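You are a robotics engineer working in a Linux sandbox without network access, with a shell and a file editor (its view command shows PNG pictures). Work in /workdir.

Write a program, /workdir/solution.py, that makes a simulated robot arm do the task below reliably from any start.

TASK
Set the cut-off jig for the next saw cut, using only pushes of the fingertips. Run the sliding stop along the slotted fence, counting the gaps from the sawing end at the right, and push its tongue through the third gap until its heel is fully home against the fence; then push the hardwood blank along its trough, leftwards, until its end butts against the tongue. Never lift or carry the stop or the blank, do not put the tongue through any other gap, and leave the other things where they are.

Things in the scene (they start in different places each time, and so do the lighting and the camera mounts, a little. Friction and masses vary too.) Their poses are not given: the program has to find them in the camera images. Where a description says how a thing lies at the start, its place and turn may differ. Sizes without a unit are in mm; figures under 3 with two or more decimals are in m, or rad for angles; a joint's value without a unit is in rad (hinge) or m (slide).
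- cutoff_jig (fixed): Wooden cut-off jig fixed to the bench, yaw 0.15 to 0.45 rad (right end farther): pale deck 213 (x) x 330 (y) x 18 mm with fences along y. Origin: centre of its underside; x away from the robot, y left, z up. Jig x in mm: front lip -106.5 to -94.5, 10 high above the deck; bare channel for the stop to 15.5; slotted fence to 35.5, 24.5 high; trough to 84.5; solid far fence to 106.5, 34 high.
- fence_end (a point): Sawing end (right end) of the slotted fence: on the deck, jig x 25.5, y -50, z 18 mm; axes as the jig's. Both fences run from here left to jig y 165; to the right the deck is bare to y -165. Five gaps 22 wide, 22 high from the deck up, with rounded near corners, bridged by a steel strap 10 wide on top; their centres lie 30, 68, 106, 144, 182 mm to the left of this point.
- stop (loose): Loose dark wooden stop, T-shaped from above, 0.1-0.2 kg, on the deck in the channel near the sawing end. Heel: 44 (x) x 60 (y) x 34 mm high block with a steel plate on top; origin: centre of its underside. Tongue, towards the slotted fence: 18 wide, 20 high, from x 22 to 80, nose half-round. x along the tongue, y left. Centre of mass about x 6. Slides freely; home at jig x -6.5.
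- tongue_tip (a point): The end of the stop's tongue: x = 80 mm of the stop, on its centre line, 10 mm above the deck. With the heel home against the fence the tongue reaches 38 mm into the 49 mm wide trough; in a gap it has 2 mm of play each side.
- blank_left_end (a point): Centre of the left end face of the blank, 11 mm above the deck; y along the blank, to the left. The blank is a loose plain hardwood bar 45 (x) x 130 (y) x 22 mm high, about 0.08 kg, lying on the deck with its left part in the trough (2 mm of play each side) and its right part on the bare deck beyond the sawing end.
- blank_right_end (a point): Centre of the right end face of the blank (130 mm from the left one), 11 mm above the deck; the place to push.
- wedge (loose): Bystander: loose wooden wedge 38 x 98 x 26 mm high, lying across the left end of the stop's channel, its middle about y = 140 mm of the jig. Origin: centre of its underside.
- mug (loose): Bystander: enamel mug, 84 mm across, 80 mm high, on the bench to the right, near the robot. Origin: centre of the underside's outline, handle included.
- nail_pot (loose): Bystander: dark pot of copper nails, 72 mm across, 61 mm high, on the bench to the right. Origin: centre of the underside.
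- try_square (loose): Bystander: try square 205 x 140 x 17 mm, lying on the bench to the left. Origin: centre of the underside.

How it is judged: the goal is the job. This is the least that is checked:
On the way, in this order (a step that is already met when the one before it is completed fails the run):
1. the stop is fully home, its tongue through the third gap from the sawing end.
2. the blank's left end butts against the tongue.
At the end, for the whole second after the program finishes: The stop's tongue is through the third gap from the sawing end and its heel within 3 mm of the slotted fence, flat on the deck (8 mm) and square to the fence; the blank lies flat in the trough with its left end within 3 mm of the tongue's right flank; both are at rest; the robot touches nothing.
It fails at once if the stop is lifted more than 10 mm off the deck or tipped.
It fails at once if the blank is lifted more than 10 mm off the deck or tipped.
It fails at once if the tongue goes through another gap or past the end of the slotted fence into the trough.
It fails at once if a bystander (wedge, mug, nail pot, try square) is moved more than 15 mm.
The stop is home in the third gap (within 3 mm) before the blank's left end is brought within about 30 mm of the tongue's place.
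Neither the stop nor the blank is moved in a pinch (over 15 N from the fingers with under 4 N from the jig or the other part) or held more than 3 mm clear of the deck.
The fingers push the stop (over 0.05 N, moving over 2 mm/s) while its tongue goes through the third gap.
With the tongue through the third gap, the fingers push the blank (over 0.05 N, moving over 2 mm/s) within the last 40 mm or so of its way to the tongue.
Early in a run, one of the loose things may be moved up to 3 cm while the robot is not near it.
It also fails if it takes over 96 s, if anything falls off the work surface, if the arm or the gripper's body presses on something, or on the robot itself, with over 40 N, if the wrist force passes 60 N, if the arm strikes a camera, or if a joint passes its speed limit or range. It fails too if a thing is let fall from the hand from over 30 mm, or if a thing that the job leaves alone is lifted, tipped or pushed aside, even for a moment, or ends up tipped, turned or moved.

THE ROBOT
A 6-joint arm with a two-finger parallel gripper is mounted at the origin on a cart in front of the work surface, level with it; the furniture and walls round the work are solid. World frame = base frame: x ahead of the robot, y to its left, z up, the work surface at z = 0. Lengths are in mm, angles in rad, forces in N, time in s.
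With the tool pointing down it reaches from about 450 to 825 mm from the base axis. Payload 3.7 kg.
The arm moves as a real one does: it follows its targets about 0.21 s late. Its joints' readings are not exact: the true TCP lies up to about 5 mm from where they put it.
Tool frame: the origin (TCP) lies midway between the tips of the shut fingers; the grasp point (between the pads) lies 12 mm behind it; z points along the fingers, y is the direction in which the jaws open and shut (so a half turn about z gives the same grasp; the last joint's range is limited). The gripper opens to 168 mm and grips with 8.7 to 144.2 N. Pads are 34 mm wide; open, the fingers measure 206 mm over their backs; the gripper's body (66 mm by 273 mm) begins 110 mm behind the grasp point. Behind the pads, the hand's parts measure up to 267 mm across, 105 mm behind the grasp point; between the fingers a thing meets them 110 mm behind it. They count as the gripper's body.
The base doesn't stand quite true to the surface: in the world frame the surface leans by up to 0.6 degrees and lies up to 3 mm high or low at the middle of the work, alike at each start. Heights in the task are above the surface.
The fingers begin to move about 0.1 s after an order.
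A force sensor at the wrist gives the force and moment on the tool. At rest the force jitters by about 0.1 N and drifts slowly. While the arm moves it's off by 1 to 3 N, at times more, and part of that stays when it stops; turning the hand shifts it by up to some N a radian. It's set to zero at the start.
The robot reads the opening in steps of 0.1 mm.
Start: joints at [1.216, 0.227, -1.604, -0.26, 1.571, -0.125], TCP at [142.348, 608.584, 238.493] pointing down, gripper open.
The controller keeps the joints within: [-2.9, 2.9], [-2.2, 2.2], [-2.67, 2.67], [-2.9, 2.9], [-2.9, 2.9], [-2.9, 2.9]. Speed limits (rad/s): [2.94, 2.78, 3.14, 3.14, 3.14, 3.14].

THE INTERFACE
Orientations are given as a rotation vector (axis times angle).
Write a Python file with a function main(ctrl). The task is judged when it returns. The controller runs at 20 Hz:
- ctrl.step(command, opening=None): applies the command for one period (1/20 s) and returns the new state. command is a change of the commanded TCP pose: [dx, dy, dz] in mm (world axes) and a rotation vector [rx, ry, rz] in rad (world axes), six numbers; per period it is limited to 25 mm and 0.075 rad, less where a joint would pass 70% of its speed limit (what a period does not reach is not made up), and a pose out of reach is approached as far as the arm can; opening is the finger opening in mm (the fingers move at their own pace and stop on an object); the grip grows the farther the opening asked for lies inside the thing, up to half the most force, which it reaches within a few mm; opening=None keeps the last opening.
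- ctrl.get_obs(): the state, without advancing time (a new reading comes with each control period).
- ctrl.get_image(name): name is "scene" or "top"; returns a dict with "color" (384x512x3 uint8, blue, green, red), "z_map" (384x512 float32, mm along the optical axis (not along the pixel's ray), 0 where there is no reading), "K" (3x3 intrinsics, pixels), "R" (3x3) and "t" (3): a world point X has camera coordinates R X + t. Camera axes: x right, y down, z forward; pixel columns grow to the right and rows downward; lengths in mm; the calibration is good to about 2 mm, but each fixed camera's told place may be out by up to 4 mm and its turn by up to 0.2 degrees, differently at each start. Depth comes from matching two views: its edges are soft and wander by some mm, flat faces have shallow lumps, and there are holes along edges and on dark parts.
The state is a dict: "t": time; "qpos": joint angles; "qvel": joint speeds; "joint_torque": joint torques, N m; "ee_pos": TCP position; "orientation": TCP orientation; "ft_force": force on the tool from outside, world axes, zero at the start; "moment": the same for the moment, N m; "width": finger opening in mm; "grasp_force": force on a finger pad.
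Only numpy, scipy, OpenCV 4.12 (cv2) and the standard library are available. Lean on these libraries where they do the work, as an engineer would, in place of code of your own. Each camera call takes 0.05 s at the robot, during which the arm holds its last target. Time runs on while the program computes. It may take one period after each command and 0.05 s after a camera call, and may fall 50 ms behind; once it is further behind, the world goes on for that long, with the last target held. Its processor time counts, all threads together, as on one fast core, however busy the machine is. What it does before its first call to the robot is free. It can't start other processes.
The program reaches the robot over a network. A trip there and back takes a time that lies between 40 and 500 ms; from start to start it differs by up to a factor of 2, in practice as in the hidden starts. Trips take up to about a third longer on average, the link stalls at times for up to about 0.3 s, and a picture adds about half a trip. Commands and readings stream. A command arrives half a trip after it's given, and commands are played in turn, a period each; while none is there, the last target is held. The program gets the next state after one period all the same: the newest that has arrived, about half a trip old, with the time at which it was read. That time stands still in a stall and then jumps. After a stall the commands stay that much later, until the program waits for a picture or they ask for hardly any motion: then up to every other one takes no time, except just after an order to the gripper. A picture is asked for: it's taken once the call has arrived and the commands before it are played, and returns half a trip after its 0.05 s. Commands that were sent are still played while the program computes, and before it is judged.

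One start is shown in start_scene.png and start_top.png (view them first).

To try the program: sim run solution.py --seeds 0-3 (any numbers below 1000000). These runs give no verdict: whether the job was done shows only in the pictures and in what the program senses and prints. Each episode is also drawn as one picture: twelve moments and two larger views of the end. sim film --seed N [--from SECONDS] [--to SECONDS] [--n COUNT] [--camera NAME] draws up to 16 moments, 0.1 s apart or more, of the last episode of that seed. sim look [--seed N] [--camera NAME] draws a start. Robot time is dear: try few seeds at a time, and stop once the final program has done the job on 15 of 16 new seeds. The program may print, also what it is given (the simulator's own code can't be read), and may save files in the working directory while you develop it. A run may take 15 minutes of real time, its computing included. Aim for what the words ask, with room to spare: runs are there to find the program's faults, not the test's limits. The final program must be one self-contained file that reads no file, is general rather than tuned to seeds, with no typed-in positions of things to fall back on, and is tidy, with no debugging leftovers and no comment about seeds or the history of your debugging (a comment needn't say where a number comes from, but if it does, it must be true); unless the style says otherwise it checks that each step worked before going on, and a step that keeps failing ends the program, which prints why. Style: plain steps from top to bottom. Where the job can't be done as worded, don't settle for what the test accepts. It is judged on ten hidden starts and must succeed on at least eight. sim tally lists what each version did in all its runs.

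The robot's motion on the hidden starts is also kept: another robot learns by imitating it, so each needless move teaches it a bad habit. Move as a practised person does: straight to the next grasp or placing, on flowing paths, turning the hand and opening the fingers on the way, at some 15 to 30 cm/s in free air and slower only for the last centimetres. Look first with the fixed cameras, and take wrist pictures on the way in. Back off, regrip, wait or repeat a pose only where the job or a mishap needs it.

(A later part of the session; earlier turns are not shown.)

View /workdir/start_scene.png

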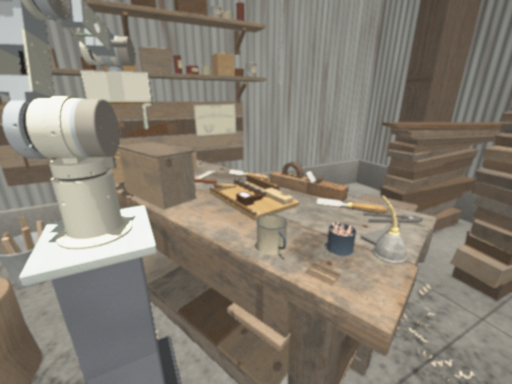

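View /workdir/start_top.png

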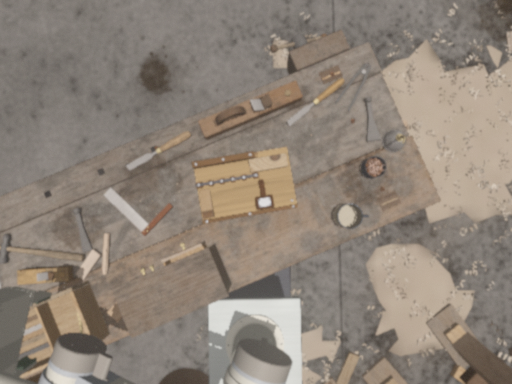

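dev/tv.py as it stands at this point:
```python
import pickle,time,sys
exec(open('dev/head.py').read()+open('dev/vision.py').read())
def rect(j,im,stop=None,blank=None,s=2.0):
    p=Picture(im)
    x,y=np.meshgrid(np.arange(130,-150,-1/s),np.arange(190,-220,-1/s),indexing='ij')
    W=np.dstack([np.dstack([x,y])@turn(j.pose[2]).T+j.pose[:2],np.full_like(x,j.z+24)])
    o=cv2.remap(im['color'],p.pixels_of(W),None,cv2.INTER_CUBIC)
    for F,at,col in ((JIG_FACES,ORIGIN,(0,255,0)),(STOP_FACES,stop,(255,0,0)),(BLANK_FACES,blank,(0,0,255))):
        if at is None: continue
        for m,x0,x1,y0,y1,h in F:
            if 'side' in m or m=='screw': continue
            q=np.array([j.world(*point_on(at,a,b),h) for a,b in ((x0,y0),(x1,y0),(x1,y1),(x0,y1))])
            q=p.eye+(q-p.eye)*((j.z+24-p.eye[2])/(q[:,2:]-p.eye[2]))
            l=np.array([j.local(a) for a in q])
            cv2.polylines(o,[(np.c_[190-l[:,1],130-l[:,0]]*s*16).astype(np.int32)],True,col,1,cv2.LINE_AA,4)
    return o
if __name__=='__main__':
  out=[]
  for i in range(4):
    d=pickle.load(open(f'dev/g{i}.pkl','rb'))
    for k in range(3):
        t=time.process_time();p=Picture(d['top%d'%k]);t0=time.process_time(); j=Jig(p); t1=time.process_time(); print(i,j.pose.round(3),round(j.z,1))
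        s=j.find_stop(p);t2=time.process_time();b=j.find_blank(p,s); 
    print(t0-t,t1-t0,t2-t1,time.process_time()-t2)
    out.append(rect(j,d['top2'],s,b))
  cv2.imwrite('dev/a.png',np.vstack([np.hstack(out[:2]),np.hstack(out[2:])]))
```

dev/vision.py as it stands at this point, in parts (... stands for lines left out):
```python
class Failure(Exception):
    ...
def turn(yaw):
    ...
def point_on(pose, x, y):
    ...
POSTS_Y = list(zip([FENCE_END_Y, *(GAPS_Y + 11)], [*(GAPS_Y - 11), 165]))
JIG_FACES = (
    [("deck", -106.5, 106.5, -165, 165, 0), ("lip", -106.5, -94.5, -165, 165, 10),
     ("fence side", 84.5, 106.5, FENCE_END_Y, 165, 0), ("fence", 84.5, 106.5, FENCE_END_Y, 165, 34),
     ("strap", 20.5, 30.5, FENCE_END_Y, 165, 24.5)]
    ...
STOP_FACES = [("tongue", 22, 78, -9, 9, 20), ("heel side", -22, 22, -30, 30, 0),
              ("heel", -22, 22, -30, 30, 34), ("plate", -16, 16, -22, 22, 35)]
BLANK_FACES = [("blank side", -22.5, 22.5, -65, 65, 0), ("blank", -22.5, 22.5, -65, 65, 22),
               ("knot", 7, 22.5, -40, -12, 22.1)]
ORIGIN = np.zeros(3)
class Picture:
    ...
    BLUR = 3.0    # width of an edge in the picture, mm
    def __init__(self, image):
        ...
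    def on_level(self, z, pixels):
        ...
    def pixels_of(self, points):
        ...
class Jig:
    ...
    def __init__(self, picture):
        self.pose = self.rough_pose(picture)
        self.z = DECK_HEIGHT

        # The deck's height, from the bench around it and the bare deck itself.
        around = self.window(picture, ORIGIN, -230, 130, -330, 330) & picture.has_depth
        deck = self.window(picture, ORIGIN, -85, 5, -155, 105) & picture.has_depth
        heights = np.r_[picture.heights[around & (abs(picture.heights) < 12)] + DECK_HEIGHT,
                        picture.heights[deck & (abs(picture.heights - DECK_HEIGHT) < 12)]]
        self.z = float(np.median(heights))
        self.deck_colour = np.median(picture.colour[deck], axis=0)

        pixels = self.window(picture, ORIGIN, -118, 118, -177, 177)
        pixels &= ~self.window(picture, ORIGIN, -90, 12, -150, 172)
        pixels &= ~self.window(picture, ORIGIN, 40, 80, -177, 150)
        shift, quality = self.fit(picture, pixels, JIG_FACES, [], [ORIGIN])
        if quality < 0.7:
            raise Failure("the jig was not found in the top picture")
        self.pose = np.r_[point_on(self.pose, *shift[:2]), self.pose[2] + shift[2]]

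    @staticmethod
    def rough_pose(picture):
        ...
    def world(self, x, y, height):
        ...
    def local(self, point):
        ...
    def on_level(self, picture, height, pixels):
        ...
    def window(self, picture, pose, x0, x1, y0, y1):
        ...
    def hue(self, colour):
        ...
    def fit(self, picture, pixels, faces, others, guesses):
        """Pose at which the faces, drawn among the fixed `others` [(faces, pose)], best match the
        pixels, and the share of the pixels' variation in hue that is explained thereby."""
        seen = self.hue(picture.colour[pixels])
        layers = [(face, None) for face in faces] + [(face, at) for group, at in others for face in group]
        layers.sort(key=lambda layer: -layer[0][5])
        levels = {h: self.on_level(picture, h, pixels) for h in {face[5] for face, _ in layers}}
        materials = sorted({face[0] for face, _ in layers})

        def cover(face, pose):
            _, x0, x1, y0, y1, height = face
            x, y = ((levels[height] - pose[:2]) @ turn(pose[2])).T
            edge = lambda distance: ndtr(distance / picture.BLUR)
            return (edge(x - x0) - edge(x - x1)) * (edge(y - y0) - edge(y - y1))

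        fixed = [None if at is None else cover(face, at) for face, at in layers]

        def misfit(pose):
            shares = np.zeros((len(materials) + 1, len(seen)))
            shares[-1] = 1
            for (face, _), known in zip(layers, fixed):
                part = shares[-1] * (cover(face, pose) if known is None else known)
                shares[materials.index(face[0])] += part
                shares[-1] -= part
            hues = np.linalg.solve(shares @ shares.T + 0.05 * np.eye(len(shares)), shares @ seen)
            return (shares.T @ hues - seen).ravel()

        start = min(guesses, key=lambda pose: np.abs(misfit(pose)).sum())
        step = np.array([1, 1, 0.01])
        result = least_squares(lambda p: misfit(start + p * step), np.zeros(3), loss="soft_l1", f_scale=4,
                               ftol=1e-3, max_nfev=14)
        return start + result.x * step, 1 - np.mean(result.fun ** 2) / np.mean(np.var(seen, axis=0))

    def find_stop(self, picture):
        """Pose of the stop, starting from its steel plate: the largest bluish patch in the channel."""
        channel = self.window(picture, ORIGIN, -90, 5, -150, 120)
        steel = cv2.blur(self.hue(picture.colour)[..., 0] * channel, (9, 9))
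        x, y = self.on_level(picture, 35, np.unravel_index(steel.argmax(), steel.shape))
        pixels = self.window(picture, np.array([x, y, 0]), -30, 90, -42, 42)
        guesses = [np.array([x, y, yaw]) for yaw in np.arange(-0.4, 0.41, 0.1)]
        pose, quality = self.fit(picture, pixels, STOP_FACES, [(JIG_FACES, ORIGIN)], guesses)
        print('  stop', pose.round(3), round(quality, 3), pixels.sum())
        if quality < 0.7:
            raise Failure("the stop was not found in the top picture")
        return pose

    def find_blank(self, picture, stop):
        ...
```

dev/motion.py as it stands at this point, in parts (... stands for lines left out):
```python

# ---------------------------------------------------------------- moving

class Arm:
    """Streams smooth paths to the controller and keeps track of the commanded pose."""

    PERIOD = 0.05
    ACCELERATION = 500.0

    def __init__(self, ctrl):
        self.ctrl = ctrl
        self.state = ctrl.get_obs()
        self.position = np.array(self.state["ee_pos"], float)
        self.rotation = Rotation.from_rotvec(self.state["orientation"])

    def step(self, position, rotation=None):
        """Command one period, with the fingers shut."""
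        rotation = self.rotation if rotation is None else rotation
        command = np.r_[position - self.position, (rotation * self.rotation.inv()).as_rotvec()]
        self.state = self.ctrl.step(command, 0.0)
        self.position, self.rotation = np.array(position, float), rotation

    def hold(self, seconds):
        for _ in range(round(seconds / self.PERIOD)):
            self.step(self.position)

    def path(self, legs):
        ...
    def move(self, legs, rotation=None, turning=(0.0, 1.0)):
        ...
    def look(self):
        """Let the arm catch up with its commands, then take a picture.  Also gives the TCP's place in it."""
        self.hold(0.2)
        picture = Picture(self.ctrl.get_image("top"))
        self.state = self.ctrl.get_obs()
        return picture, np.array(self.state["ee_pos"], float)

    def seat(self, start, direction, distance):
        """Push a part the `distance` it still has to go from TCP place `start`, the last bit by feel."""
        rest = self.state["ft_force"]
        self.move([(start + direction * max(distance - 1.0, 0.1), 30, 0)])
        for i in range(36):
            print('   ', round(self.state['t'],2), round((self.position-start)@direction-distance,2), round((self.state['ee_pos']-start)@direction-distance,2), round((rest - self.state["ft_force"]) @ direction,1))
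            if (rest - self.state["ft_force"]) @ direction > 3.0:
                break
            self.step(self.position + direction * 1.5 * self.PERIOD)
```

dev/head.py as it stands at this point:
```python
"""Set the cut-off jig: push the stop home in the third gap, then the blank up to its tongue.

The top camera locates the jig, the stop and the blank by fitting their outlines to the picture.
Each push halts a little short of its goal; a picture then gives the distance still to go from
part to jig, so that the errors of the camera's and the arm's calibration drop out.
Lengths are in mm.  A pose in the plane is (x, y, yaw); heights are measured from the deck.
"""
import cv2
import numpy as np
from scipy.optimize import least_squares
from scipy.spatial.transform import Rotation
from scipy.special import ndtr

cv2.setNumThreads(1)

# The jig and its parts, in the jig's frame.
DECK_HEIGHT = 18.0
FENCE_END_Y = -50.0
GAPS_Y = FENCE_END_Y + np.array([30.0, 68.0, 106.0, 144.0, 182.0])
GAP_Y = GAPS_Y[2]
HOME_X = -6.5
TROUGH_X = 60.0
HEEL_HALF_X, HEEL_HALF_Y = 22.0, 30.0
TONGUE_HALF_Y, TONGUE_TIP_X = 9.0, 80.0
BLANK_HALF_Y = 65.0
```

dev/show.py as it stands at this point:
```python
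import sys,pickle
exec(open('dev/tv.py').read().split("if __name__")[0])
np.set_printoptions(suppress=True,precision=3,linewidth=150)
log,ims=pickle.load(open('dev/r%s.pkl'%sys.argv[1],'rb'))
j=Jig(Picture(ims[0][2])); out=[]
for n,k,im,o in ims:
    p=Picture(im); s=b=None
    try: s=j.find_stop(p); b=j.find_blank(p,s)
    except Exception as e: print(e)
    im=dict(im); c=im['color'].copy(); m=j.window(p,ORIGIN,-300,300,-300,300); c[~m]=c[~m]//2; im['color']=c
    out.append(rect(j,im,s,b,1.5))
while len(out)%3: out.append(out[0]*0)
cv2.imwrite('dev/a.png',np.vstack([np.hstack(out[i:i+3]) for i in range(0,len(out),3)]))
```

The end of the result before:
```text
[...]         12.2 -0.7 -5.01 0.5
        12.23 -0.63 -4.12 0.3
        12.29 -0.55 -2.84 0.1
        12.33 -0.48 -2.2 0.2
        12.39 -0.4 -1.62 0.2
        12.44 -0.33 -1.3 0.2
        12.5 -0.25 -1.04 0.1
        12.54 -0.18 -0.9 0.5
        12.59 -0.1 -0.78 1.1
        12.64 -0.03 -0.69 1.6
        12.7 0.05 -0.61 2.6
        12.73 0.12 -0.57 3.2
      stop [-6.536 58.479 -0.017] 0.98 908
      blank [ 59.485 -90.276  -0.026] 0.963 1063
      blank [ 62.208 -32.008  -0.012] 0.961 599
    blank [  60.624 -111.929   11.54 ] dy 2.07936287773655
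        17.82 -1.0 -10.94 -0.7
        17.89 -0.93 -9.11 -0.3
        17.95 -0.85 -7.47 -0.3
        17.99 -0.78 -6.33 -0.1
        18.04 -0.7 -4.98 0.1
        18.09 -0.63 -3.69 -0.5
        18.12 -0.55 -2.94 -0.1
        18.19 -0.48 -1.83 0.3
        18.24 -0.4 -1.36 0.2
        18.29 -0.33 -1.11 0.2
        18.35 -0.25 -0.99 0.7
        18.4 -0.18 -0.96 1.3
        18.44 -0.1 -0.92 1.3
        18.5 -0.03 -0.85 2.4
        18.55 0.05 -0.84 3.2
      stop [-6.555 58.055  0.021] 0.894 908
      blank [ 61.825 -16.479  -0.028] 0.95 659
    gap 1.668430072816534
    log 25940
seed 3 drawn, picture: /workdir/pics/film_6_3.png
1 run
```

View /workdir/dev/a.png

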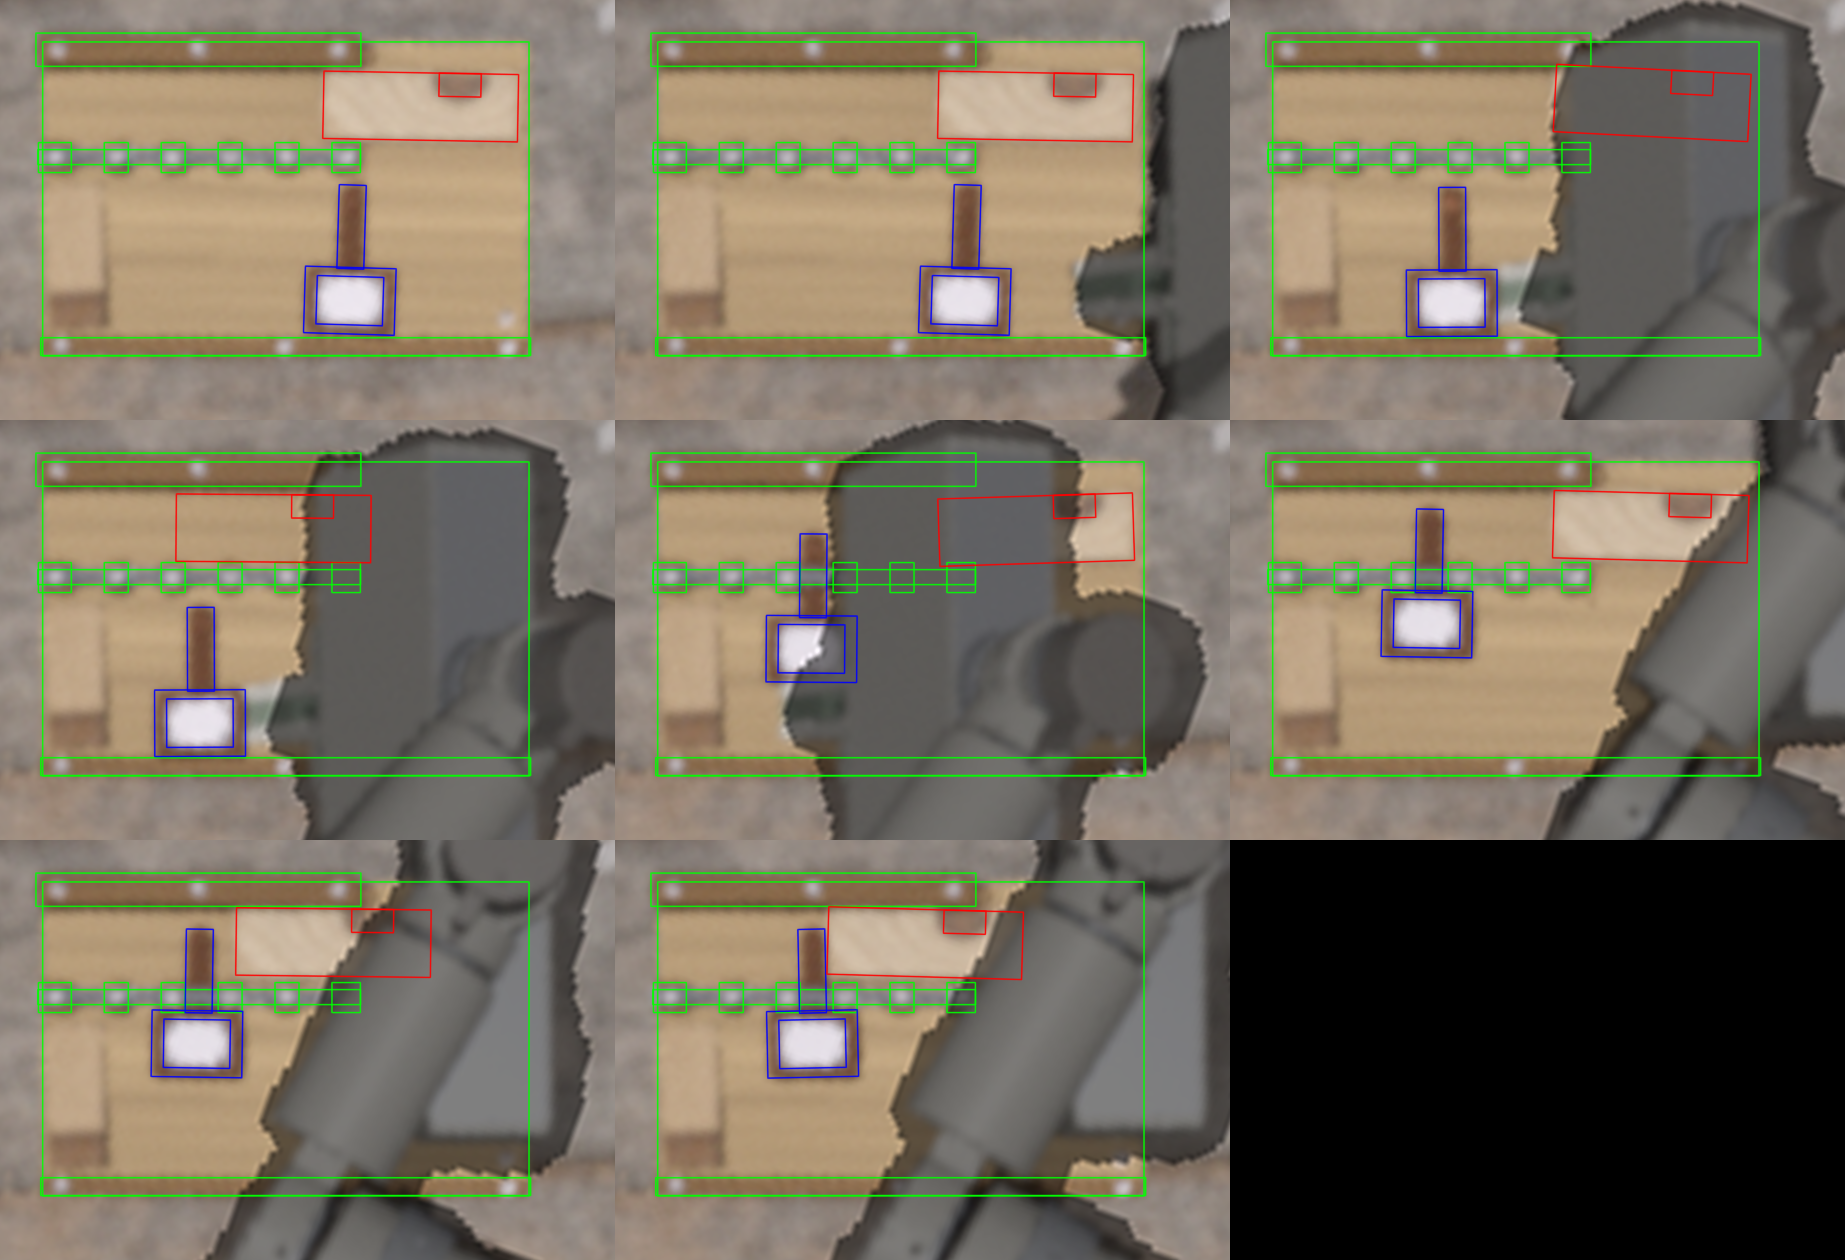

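```bash
cd /workdir; python3 - <<'E'
s=open('dev/vision.py').read()
a=s.index('    def find_stop'); 
s=s[:a]+'''    def find_stop(self, picture, blank=None):
        """Pose of the stop, starting from its steel plate: the largest bluish patch in the channel."""
        channel = self.window(picture, ORIGIN, -90, 5, -150, 120)
        steel = cv2.blur(self.hue(picture.colour)[..., 0] * channel, (11, 11))
        x, y = self.on_level(picture, 35, np.unravel_index(steel.argmax(), steel.shape))
        pose = np.array([x, y, 0])
        guesses = [pose + (0, 0, yaw) for yaw in np.arange(-0.4, 0.41, 0.1)]
        others = [(JIG_FACES, ORIGIN)] + ([] if blank is None else [(BLANK_FACES, blank)])
        # The second, closer window leaves out fingers that touch the heel's right side.
        for right in (-36, -25):
            pixels = self.window(picture, pose, -30, 90, right, 42)
            pose, quality = self.fit(picture, pixels, STOP_FACES, others, guesses)
            guesses = [pose]
        print('  stop', pose.round(3), round(quality, 3), pixels.sum())
        if quality < 0.7:
            raise Failure("the stop was not found in the top picture")
        return pose

    def find_blank(self, picture, stop):
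        """Pose of the blank's centre."""
        pixels = self.window(picture, ORIGIN, 30, 90, -162, 70)
        guesses = [np.array([TROUGH_X, y, 0]) for y in np.arange(-130, 0, 8)]
        pose, quality = self.fit(picture, pixels, BLANK_FACES, [(JIG_FACES, ORIGIN), (STOP_FACES, stop)], guesses)
        print('  blank', pose.round(3), round(quality, 3), pixels.sum())
        if quality < 0.7:
            raise Failure("the blank was not found in the top picture")
        return pose

'''
s=s.replace('''        seen = self.hue(picture.colour[pixels])
''','''        seen = self.hue(picture.colour[pixels])
        if len(seen) < 100:
            raise Failure("the top camera's view is blocked")
''')
open('dev/vision.py','w').write(s)
s=open('dev/motion.py').read()
a=s.index('    def seat')
s=s[:a]+'''    def seat(self, start, direction, distance):
        """Push a part the `distance` it still has to go from TCP place `start`, the last bit by feel.
        Returns whether the part was felt to come up against something there."""
        rest = np.array(self.state["ft_force"])
        self.move([(start + direction * max(distance - 1.5, 0.1), 30, 0)])
        while (self.position - start) @ direction < distance + 2.0:
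            self.step(self.position + direction * self.CREEP_SPEED * self.PERIOD)
            resistance = (rest - self.state["ft_force"]) @ direction
            arrived = (self.state["ee_pos"] - start) @ direction > distance - 2.0
            if resistance > (3.0 if arrived else 8.0):
                print('   seat', round(self.state['t'],2), round((self.position-start)@direction-distance,2), round((self.state['ee_pos']-start)@direction-distance,2), resistance)
                return True
        return False

    def give_way(self):
        """Draw back from whatever the fingers press on."""
        force = np.array(self.state["ft_force"])
        target = self.state["ee_pos"] + 5 * force / np.linalg.norm(force)
        for position in np.linspace(self.position, target, 4)[1:]:
            self.ctrl.step(np.r_[position - self.position, 0, 0, 0])
            self.position = position

'''
s=s.replace('''    ACCELERATION = 500.0
''','''    ACCELERATION = 500.0
    CREEP_SPEED = 1.8     # the arm is stiff and its readings come late, so it feels its way slowly
    FORCE_LIMIT = 30.0
''')
s=s.replace('''float), rotation

''','''float), rotation
        if np.linalg.norm(self.state["ft_force"]) > self.FORCE_LIMIT:
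            self.give_way()
            raise Failure("the fingers met too much resistance")

''')
open('dev/motion.py','w').write(s)
E
cat > dev/job.py <<'E'

# ---------------------------------------------------------------- the job

# The shut fingers are a flat-sided pusher, held with the jaws along the jig's x.
FINGERS_HALF_X, FINGERS_HALF_Y = 19.0, 17.0
LEAN = 0.5            # at the stop the hand leans to the right, so that the camera sees past it
SIDE_HEIGHT = 17.5    # TCP above the deck when pushing the heel's side,
REAR_HEIGHT = 26.0    # the heel's back (over the lip)
BLANK_HEIGHT = 11.0   # and the blank
MARGIN = 13.0         # covers the camera's and the arm's calibration errors together
FREE_SPEED, NEAR_SPEED, PUSH_SPEED = 280.0, 150.0, 70.0
TRIES = 3

# From the TCP to the middle of a part, with the fingers touching it.
TO_STOP_SIDE = HEEL_HALF_Y + FINGERS_HALF_Y * np.cos(LEAN)
TO_STOP_REAR = HEEL_HALF_X + FINGERS_HALF_X
TO_BLANK = BLANK_HALF_Y + FINGERS_HALF_Y

BALANCE_X = 7.0       # a side push here, by the stop's centre of mass, does not turn it
RUN_X = -71.0         # the stop runs along the lip, its tongue well clear of the first two gaps
AIM_Y = GAP_Y + 1.0   # left of the gap's middle: the blank will press the tongue that way


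def hand(jig, lean, yaw=0.0):
    """Orientation of the hand, leaning to the jig's right."""
    down = Rotation.from_matrix([[0, 1, 0], [1, 0, 0], [0, 0, -1]])
    return Rotation.from_euler("ZX", [jig.pose[2] + yaw, lean]) * down


def is_home(stop):
    return stop[0] > HOME_X - 1.5 and abs(stop[1] - GAP_Y) < 5 and abs(stop[2]) < 0.06


def room_left(stop, blank):
    """Distance from the blank's left end to the tongue's right flank."""
    return point_on(stop, TROUGH_X - HOME_X, -TONGUE_HALF_Y)[1] - point_on(blank, 0, BLANK_HALF_Y)[1]


def reach_for_stop(arm, jig, stop):
    """Swing round the base to just right of the stop, and see where it lies by then."""
    hover = jig.world(stop[0] + BALANCE_X, stop[1] - TO_STOP_SIDE - 30 - MARGIN, 50)
    middle = (arm.position + hover)[:2]
    via = np.r_[middle / np.linalg.norm(middle) * np.linalg.norm(arm.position[:2]), arm.position[2]]
    arm.move([(via, FREE_SPEED, 400), (hover, FREE_SPEED, 0)], hand(jig, LEAN), (0.1, 0.95))
    picture, _ = arm.look()
    return jig.find_stop(picture)


def run_stop_to_gap(arm, jig, stop):
    """Push the heel's right side until the tongue faces the third gap."""
    x, y = stop[0] + BALANCE_X, stop[1] - TO_STOP_SIDE
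    arm.move([(jig.world(x, y - MARGIN, SIDE_HEIGHT), NEAR_SPEED, 12),
              (jig.world(x, y, SIDE_HEIGHT), PUSH_SPEED, 5),
              (jig.world(RUN_X + BALANCE_X, y + 25, SIDE_HEIGHT), PUSH_SPEED, 5),
              (jig.world(RUN_X + BALANCE_X, AIM_Y - TO_STOP_SIDE - MARGIN, SIDE_HEIGHT), PUSH_SPEED, 0)])
    for _ in range(TRIES + 1):
        picture, tcp = arm.look()
        stop = jig.find_stop(picture)
        print('side', jig.local(tcp), 'dy', jig.local(tcp)[1] + TO_STOP_SIDE - stop[1])
        if stop[1] > GAP_Y - 1.0:
            break
        arm.move([(tcp + jig.left * (AIM_Y - stop[1]), 40, 0)])
    if abs(stop[1] - GAP_Y) > 4 or abs(point_on(stop, TONGUE_TIP_X, 0)[1] - GAP_Y) > 6:
        raise Failure("the tongue could not be lined up with the third gap")
    return stop


def push_stop_home(arm, jig, stop):
    """From the heel's right side, go round its corner and push its back until it meets the fence."""
    x, y, _ = jig.local(arm.position)
    behind = stop[0] - TO_STOP_REAR - MARGIN
    line = y + TO_STOP_SIDE + 6    # the leaning fingers touch the heel to the right of the TCP
    arm.move([(jig.world(x - 4, y - 10, REAR_HEIGHT), NEAR_SPEED, 8),
              (jig.world(behind, y - 10, REAR_HEIGHT), NEAR_SPEED, 20),
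              (jig.world(behind, line, REAR_HEIGHT), NEAR_SPEED, 10),
              (jig.world(stop[0] - TO_STOP_REAR + 20, line, REAR_HEIGHT), 40, 5),
              (jig.world(HOME_X - TO_STOP_REAR - MARGIN, line, REAR_HEIGHT), PUSH_SPEED, 0)])
    for _ in range(TRIES):
        picture, tcp = arm.look()
        stop = jig.find_stop(picture)
        print('rear', jig.local(tcp), 'dx', jig.local(tcp)[0] + TO_STOP_REAR - stop[0])
        if arm.seat(tcp, jig.forward, HOME_X - stop[0]):
            return
    raise Failure("the stop's heel was not felt to meet the fence")


def reach_for_blank(arm, jig, blank):
    """Cross to just above the blank's right end, and see from there that the stop is home."""
    x, y, _ = jig.local(arm.position)
    # The hand is turned a shade, so that the blank follows the solid fence and cannot catch in a gap.
    arm.move([(jig.world(x - 14, y, REAR_HEIGHT + 4), NEAR_SPEED, 10),
              (jig.world(x - 10, y - 60, 60), FREE_SPEED, 40),
              (jig.world(blank[0], blank[1] - TO_BLANK - MARGIN - 5, 42), FREE_SPEED, 0)],
             hand(jig, 0, -0.008), (0.25, 1))
    picture, _ = arm.look()
    stop = jig.find_stop(picture)
    if not is_home(stop):
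        raise Failure("the stop is not home in the third gap")
    return stop, jig.find_blank(picture, stop)


def push_blank_to_tongue(arm, jig, stop, blank):
    """Push the blank's right end until its left end butts against the tongue."""
    x, y = point_on(blank, 0, -TO_BLANK)
    arm.move([(jig.world(x, y - MARGIN, BLANK_HEIGHT), NEAR_SPEED, 10),
              (jig.world(x, y, BLANK_HEIGHT), 50, 5),
              (jig.world(TROUGH_X, y + room_left(stop, blank) - MARGIN, BLANK_HEIGHT), PUSH_SPEED, 0)])
    for _ in range(TRIES):
        picture, tcp = arm.look()
        blank = jig.find_blank(picture, stop)
        print('blank', jig.local(tcp), 'dy', jig.local(tcp)[1] + TO_BLANK - blank[1])
        if arm.seat(tcp, jig.left, room_left(stop, blank)):
            return
    raise Failure("the blank was not felt to meet the tongue")


def withdraw(arm, jig, stop):
    """Take the fingers off the blank and see that the jig is set."""
    x, y, _ = jig.local(arm.position)
    arm.move([(jig.world(x, y - 14, BLANK_HEIGHT + 3), NEAR_SPEED, 10), (jig.world(x, y - 60, 70), NEAR_SPEED, 0)])
    picture, _ = arm.look()
    blank = jig.find_blank(picture, stop)
    stop = jig.find_stop(picture, blank)
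    if not is_home(stop):
        raise Failure("the blank has pushed the stop out of its place")
    if room_left(stop, blank) > 2.0:
        raise Failure("the blank has stopped short of the tongue")
    print(f"Jig set: heel {HOME_X - stop[0]:.1f} mm from the fence, "
          f"blank {room_left(stop, blank):.1f} mm from the tongue.")


def main(ctrl):
    arm = Arm(ctrl)
    try:
        picture = Picture(ctrl.get_image("top"))
        jig = Jig(picture)
        print('jig', jig.pose, jig.z); globals().update(JIG=jig, ARM=arm)
        stop = jig.find_stop(picture)
        blank = jig.find_blank(picture, stop)

        stop = reach_for_stop(arm, jig, stop)
        stop = run_stop_to_gap(arm, jig, stop)
        push_stop_home(arm, jig, stop)
        stop, blank = reach_for_blank(arm, jig, blank)
        push_blank_to_tongue(arm, jig, stop, blank)
        withdraw(arm, jig, stop)
    except Failure as failure:
        print(f"Gave up: {failure}.")
E
python3 - <<'E'
s=open('/workdir/dev/vision.py').read()
s=s.replace('''self.pose[2] + shift[2]]
''','''self.pose[2] + shift[2]]
        self.forward, self.left = (np.r_[axis, 0] for axis in turn(self.pose[2]).T)
''')
open('/workdir/dev/vision.py','w').write(s)
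E
cat > dev/touch.py <<'E'

_job=main
def main(ctrl):
    _job(ctrl); arm,jig=ARM,JIG
    p=jig.world(-40,-110,0); 
    arm.move([(np.r_[p[:2],80],150,20),(np.r_[p[:2],26],80,0)]); arm.hold(.6); f0=arm.state['ft_force']
    for i in range(300):
        arm.step(arm.position-[0,0,0.06])
        if (arm.state['ft_force']-f0)[2]>1.2: break
    print('TOUCH',arm.state['ee_pos'],'camera z',jig.z)
    arm.move([(arm.position+[0,0,30],100,0)])
E
cat dev/head.py dev/vision.py dev/motion.py dev/job.py dev/touch.py dev/log.py > dev/run.py; sim run dev/run.py --seeds 0-2
```

```text
seed 0: ran (31.42 s, 0.19 s of it while the program computed)
  peaks (forces smoothed over 0.04 s; joint_speed as a share of its limit): {'wrist_N': 28.31, 'joint_speed': 0.27}
  printed:
    jig [506.044 -70.895   0.153] 14.884211818530048
      stop [-69.235 -19.041   0.009] 0.961 774
      blank [ 59.999 -52.602  -0.027] 0.877 1291
      stop [-69.233 -19.063   0.01 ] 0.963 774
      stop [-70.306  44.921   0.005] 0.985 755
    side [-63.893  -1.213  17.952] dy -1.2149137638158791
      stop [-70.409  57.51    0.001] 0.988 754
    side [-63.748  10.826  18.478] dy -1.7642579312539226
      stop [-20.477  58.699  -0.015] 0.92 660
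    rear [-60.945  61.992  26.545] dx 0.532562771135634
       seat 13.22 -0.24 -1.62 5.086179997850408
      stop [-6.659 58.184 -0.006] 0.985 723
      blank [ 60.112 -52.827  -0.026] 0.947 1082
      blank [ 61.81  -28.505  -0.024] 0.942 811
    blank [  60.09  -111.497   11.549] dy -0.9923736186259156
       seat 19.11 0.57 -0.71 3.379394220578563
      blank [ 62.045 -15.727  -0.017] 0.944 1122
      stop [-6.69  58.037 -0.011] 0.984 723
    Jig set: heel 0.2 mm from the fence, blank -0.9 mm from the tongue.
    TOUCH [ 483.366 -185.52    19.633] camera z 14.884211818530048
    log 45102
seed 1: ran (30.8 s, 0.28 s of it while the program computed)
  peaks (forces smoothed over 0.04 s; joint_speed as a share of its limit): {'wrist_N': 22.36, 'joint_speed': 0.29}
  printed:
    jig [549.312   9.443   0.437] 13.665827271392573
      stop [-70.186 -44.41    0.003] 0.968 763
      blank [ 59.646 -95.192  -0.018] 0.956 1265
      stop [-70.207 -44.374   0.002] 0.97 763
      stop [-70.895  50.189   0.017] 0.984 752
    side [-63.794  -1.352  17.994] dy -6.622157202440057
      stop [-70.923  57.515   0.015] 0.986 720
    side [-63.562   5.444  18.597] dy -7.151964949662691
      stop [-23.     58.514   0.006] 0.881 630
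    rear [-60.719  56.453  26.652] dx 3.281740264315843
       seat 13.23 -0.51 -1.94 4.339496991387785
      stop [-6.325 57.402  0.006] 0.976 736
      blank [ 59.523 -94.168  -0.048] 0.889 1065
      blank [ 61.717 -21.683   0.018] 0.843 579
    blank [  60.039 -111.506   11.481] dy -7.822424613856619
       seat 19.53 0.57 -0.45 3.1211622673226778
      blank [ 60.787 -15.556   0.018] 0.841 875
      stop [-7.494 55.989  0.021] 0.975 720
    Jig set: heel 1.0 mm from the fence, blank -1.1 mm from the tongue.
    TOUCH [ 559.712 -106.994   20.928] camera z 13.665827271392573
    log 14632
seed 2: stopped at 14.96 s: the force at the wrist passed 60 N (14.96 s, 0.18 s of it while the program computed)
  peaks (forces smoothed over 0.04 s; joint_speed as a share of its limit): {'wrist_N': 60.5, 'joint_speed': 0.27}
  printed:
    jig [584.     19.08    0.179] 17.47722302944294
      stop [-69.391 -27.098  -0.042] 0.96 731
      blank [ 59.714 -63.594  -0.024] 0.9 1246
      stop [-69.413 -27.049  -0.042] 0.96 724
      stop [-71.692  45.023   0.002] 0.981 729
    side [-63.868  -1.315  17.99 ] dy -1.4191676412482366
      stop [-71.358  57.424  -0.001] 0.979 729
    side [-63.739  10.629  18.522] dy -1.8765647854982106
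      stop [-22.376  58.322   0.022] 0.924 525
    rear [-61.817  61.999  26.052] dx 1.5592463502066458
       seat 12.02 -0.78 -2.65 10.35064995740425
    Gave up: the fingers met too much resistance.
    log 29075
seed 0 drawn, picture: /workdir/pics/film_9_0.png
seed 1 drawn, picture: /workdir/pics/film_9_1.png
seed 2 drawn, picture: /workdir/pics/film_9_2.png
3 run
```

```bash
cd /workdir; cat > dev/tr.py <<'E'
import sys,pickle
exec(open('dev/tv.py').read().split("if __name__")[0])
np.set_printoptions(suppress=True,precision=2,linewidth=150)
log,ims=pickle.load(open('dev/r%s.pkl'%sys.argv[1],'rb'))
j=Jig(Picture(ims[0][2])); ks={k:o for n,k,im,o in ims}
for i,(c,o) in enumerate(log):
    if float(sys.argv[2])<o['t']<float(sys.argv[3]):
        if i in ks: print('PICTURE',ks[i]['t'],j.local(ks[i]['ee_pos']))
        f=o['ft_force']; print('%.2f'%o['t'],j.local(c),j.local(o['ee_pos']),np.r_[f[:2]@turn(j.pose[2]),f[2]].round(1),o['width'])
E
python3 dev/tr.py 29075 10.2 16; python3 dev/show.py 14632 >/dev/null; cp dev/a.png dev/b.png;  python3 dev/show.py 29075 >/dev/null
```

View /workdir/dev/a.png

View /workdir/dev/b.png

```text
10.24 [-79.74  61.58  26.  ] [-101.31   61.45   26.61] [-0.8 -0.6  0.5] 0.438
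10.30 [-76.29  61.58  26.  ] [-99.03  61.54  26.57] [-0.1 -0.4 -0.1] 0.438
10.34 [-72.84  61.58  26.  ] [-97.38  61.57  26.56] [-0.4 -0.1  0.4] 0.438
10.39 [-69.4   61.58  26.  ] [-95.38  61.58  26.56] [-0.7  0.   0.3] 0.438
10.44 [-65.95  61.58  26.  ] [-93.36  61.57  26.59] [-0.4 -0.2  0.1] 0.438
10.48 [-62.93  61.58  26.  ] [-91.64  61.54  26.63] [-0.7 -0.  -0.2] 0.438
10.54 [-61.13  61.58  26.  ] [-89.18  61.52  26.67] [-0.5  0.1 -0.4] 0.438
10.59 [-60.5   61.58  26.  ] [-86.81  61.52  26.72] [-0.7 -0.1 -0.3] 0.438
10.64 [-60.5   61.58  26.  ] [-84.05  61.5   26.79] [-0.1 -0.1 -0.8] 0.438
10.69 [-60.5   61.58  26.  ] [-81.01  61.51  26.81] [0.2 0.6 0.2] 0.438
10.73 [-60.5   61.58  26.  ] [-78.36  61.55  26.78] [-0.6 -0.1  0.3] 0.438
10.78 [-60.5   61.58  26.  ] [-75.67  61.6   26.71] [-0.2 -0.1  0.3] 0.438
PICTURE 11.1083 [-61.82  62.    26.05]
11.17 [-59.88  61.6   26.  ] [-61.27  61.87  26.32] [-0.2  0.2 -0.1] 0.438
11.22 [-58.43  61.65  26.01] [-60.91  61.74  26.57] [-0.1  0.1  0.1] 0.438
11.27 [-56.94  61.69  26.01] [-60.66  61.65  26.75] [-0.1 -0.1 -0.1] 0.438
11.31 [-55.46  61.74  26.02] [-60.52  61.6   26.83] [-0.2 -0.1  0.2] 0.438
11.37 [-53.97  61.79  26.03] [-60.44  61.58  26.82] [-0.3 -0.2  0. ] 0.438
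11.42 [-52.48  61.84  26.03] [-60.37  61.6   26.79] [-0.4 -0.1  0.5] 0.438
11.47 [-51.    61.89  26.04] [-60.1   61.61  26.79] [-0.7 -0.2  0.3] 0.438
11.52 [-49.51  61.93  26.04] [-59.5   61.6   26.82] [-0.5 -0.2 -0.2] 0.438
11.57 [-48.06  61.98  26.05] [-58.56  61.61  26.84] [-0.5 -0.3 -0.2] 0.438
11.61 [-47.44  62.    26.05] [-57.59  61.66  26.82] [-0.7  0.1  0.2] 0.438
11.67 [-47.35  62.    26.05] [-56.11  61.77  26.73] [-0.4 -0.   0.1] 0.438
11.72 [-47.26  62.    26.05] [-54.58  61.9   26.6 ] [-0.3  0.1  0.6] 0.438
11.77 [-47.17  62.    26.05] [-53.46  61.99  26.51] [-0.3  0.1  0.6] 0.438
11.82 [-47.08  62.    26.05] [-52.07  62.08  26.45] [-0.2 -0.4  0.7] 0.438
11.87 [-46.99  62.    26.05] [-50.72  62.15  26.41] [ 0.1 -0.4  0.4] 0.438
11.90 [-46.9   62.    26.05] [-49.96  62.2   26.38] [-0.2 -0.2  0.6] 0.438
11.96 [-46.81  62.    26.05] [-48.94  62.27  26.31] [-0.1 -0.1  0.7] 0.438
12.02 [-46.72  62.    26.05] [-48.59  62.43  26.14] [-10.7   1.   10.1] 0.438
12.07 [-47.31  62.    26.22] [-48.5   62.56  26.06] [-15.5   1.2  14.7] 0.438
12.10 [-49.08  62.    26.72] [-48.46  62.61  26.06] [-18.1   1.5  16.8] 0.438
12.14 [-52.02  62.    27.55] [-48.42  62.66  26.06] [-20.2   1.7  17.9] 0.438
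12.21 [-55.39  61.85  28.57] [-48.38  62.73  26.05] [-23.3   1.7  20.9] 0.438
12.26 [-54.29  62.24  28.84] [-48.34  62.77  26.04] [-26.    1.8  23.7] 0.438
12.32 [-53.19  62.62  29.11] [-48.31  62.8   26.03] [-28.3   2.   26.2] 0.438
12.37 [-52.09  63.01  29.38] [-48.32  62.81  26.02] [-27.5   1.8  25.9] 0.438
12.42 [-52.01  61.76  29.62] [-48.37  62.83  26.08] [-19.8   1.5  17.1] 0.438
12.47 [-51.92  60.52  29.86] [-48.8   62.96  26.31] [ 0.6 -0.6 -0.4] 0.438
12.52 [-51.71  57.53  30.43] [-49.92  63.04  26.76] [ 0.5 -0.6 -0.7] 0.438
12.56 [-51.41  53.29  31.24] [-50.95  63.01  27.43] [-0.3 -0.1 -0.4] 0.438
12.62 [-51.03  47.87  32.28] [-51.77  62.85  28.66] [-0.6 -0.6  0.1] 0.438
12.67 [-50.57  41.21  33.56] [-51.76  62.72  29.64] [-0.3 -0.2  0.5] 0.438
12.72 [-50.06  33.93  34.95] [-51.8   62.73  30.05] [ 0.4 -0.1  0.8] 0.438
12.77 [-49.55  26.62  36.35] [-52.24  62.74  29.89] [-0.1  0.6 -0.4] 0.438
12.81 [-49.04  19.32  37.75] [-52.41  62.3   29.94] [-0.3  1.1 -0.2] 0.438
12.87 [-48.53  12.01  39.15] [-52.22  60.39  30.42] [-0.1  2.   0.1] 0.438
12.92 [-48.02   4.7   40.55] [-51.84  57.43  31.12] [-0.6  1.6 -0.3] 0.438
12.97 [-47.51  -2.6   41.95] [-51.29  52.48  32.17] [ 0.2  0.8 -0.3] 0.438
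13.00 [-47.    -9.91  43.35] [-51.04  49.89  32.68] [-0.2  0.8 -0.4] 0.438
13.07 [-46.49 -17.21  44.75] [-50.3   41.85  34.21] [ 0.2  0.7 -0.4] 0.438
13.12 [-45.97 -24.52  46.15] [-49.72  35.09  35.46] [0.5 0.4 0.1] 0.438
13.16 [-45.46 -31.83  47.55] [-49.25  29.22  36.54] [ 1.  -0.2  0. ] 0.438
13.22 [-44.95 -39.13  48.95] [-48.64  20.87  38.08] [-0.  -0.4 -0.4] 0.438
13.27 [-44.44 -46.44  50.35] [-48.13  13.65  39.44] [ 0.7  1.6 -0.1] 0.438
13.31 [-43.93 -53.74  51.75] [-47.72   7.62  40.59] [ 0.4  1.1 -0.2] 0.438
13.38 [-43.42 -61.05  53.15] [-47.05  -2.07  42.44] [ 0.6 -0.2 -0.7] 0.438
13.41 [-42.91 -68.36  54.55] [-46.71  -6.93  43.38] [-0.2  0.1 -0.5] 0.438
13.47 [-42.4  -75.66  55.95] [-46.05 -16.64  45.24] [ 0.6 -0.2 -0. ] 0.438
13.52 [-41.89 -82.97  57.34] [-45.64 -22.72  46.41] [ 0.1  0.2 -0. ] 0.438
13.56 [-41.4  -89.94  58.68] [-45.23 -28.81  47.57] [0.1 0.2 0.1] 0.438
13.62 [-40.99 -95.85  59.36] [-44.66 -37.32  49.2 ] [-0.  -1.1  0.8] 0.438
13.66 [ -40.66 -100.53   58.85] [-44.26 -43.41  50.36] [ 0.2 -0.4  0.2] 0.438
13.72 [ -40.41 -104.07   57.34] [-43.69 -51.93  52.  ] [-0.3 -0.4 -0.1] 0.438
13.77 [ -40.23 -106.74   54.89] [-43.2  -59.24  53.39] [-0.   0.2 -0.5] 0.438
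13.80 [ -40.09 -108.67   51.34] [-42.87 -64.11  54.33] [-0.3 -0.5  0.1] 0.438
13.87 [ -40.02 -109.78   46.45] [-42.22 -73.8   56.18] [-0.3 -0.4 -1. ] 0.438
13.91 [ -40.   -110.     41.89] [-41.78 -79.73  57.26] [-0.  -0.1  0.6] 0.438
13.97 [ -40.   -110.     37.91] [-41.09 -88.57  58.54] [ 0.1 -0.5  1.1] 0.438
14.02 [ -40.   -110.     33.93] [-40.71 -93.41  58.81] [-0.3 -1.6  0.7] 0.438
14.07 [ -40.   -110.     29.96] [-40.36 -98.24  58.36] [ 0.6 -1.3  1.2] 0.438
14.12 [ -40.   -110.     25.98] [ -40.13 -101.98   56.95] [ 0.7 -0.9  1. ] 0.438
14.17 [ -40. -110.   22.] [ -40.21 -104.53   54.44] [ 0.9 -0.9  1.3] 0.438
14.22 [ -40.   -110.     18.03] [ -40.33 -106.28   51.01] [-0.5 -0.6  0.2] 0.438
14.27 [ -40.   -110.     14.08] [ -40.32 -107.43   47.12] [-0.6  0.4 -0.8] 0.438
14.32 [ -40. -110.   11.] [ -39.92 -108.37   43.4 ] [ 0.8 -0.1 -0.2] 0.438
14.38 [ -40.   -110.      9.15] [ -39.62 -108.94   38.94] [ 0.8 -0.8 -0.3] 0.438
14.41 [ -40.   -110.      8.52] [ -39.6  -109.07   36.31] [ 0.3 -0.6 -0.1] 0.438
14.45 [ -40.   -110.      8.52] [ -39.65 -109.14   33.01] [ 0.  -0.1  0.1] 0.438
14.52 [ -40.   -110.      8.52] [ -39.7  -109.23   27.77] [-0.2 -0.1 -0.6] 0.438
14.57 [ -40.   -110.      8.52] [ -39.71 -109.33   23.88] [-0.4  0.5  0.4] 0.438
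14.61 [ -40.   -110.      8.52] [ -39.76 -109.39   20.67] [ 0.2  0.2 -0.2] 0.438
14.65 [ -40.   -110.      8.52] [ -39.9  -109.38   17.62] [-0.1  0.5  0. ] 0.438
14.71 [ -40.   -110.      8.52] [ -40.19 -109.29   13.95] [ 0.4  0.3 -0.8] 0.438
14.77 [ -40.   -110.      8.52] [ -40.37 -109.22   11.44] [-1.3  0.7  4.6] 0.438
14.81 [ -40.   -110.      8.52] [ -40.07 -109.35   10.85] [-22.    7.3  40.7] 0.438
```

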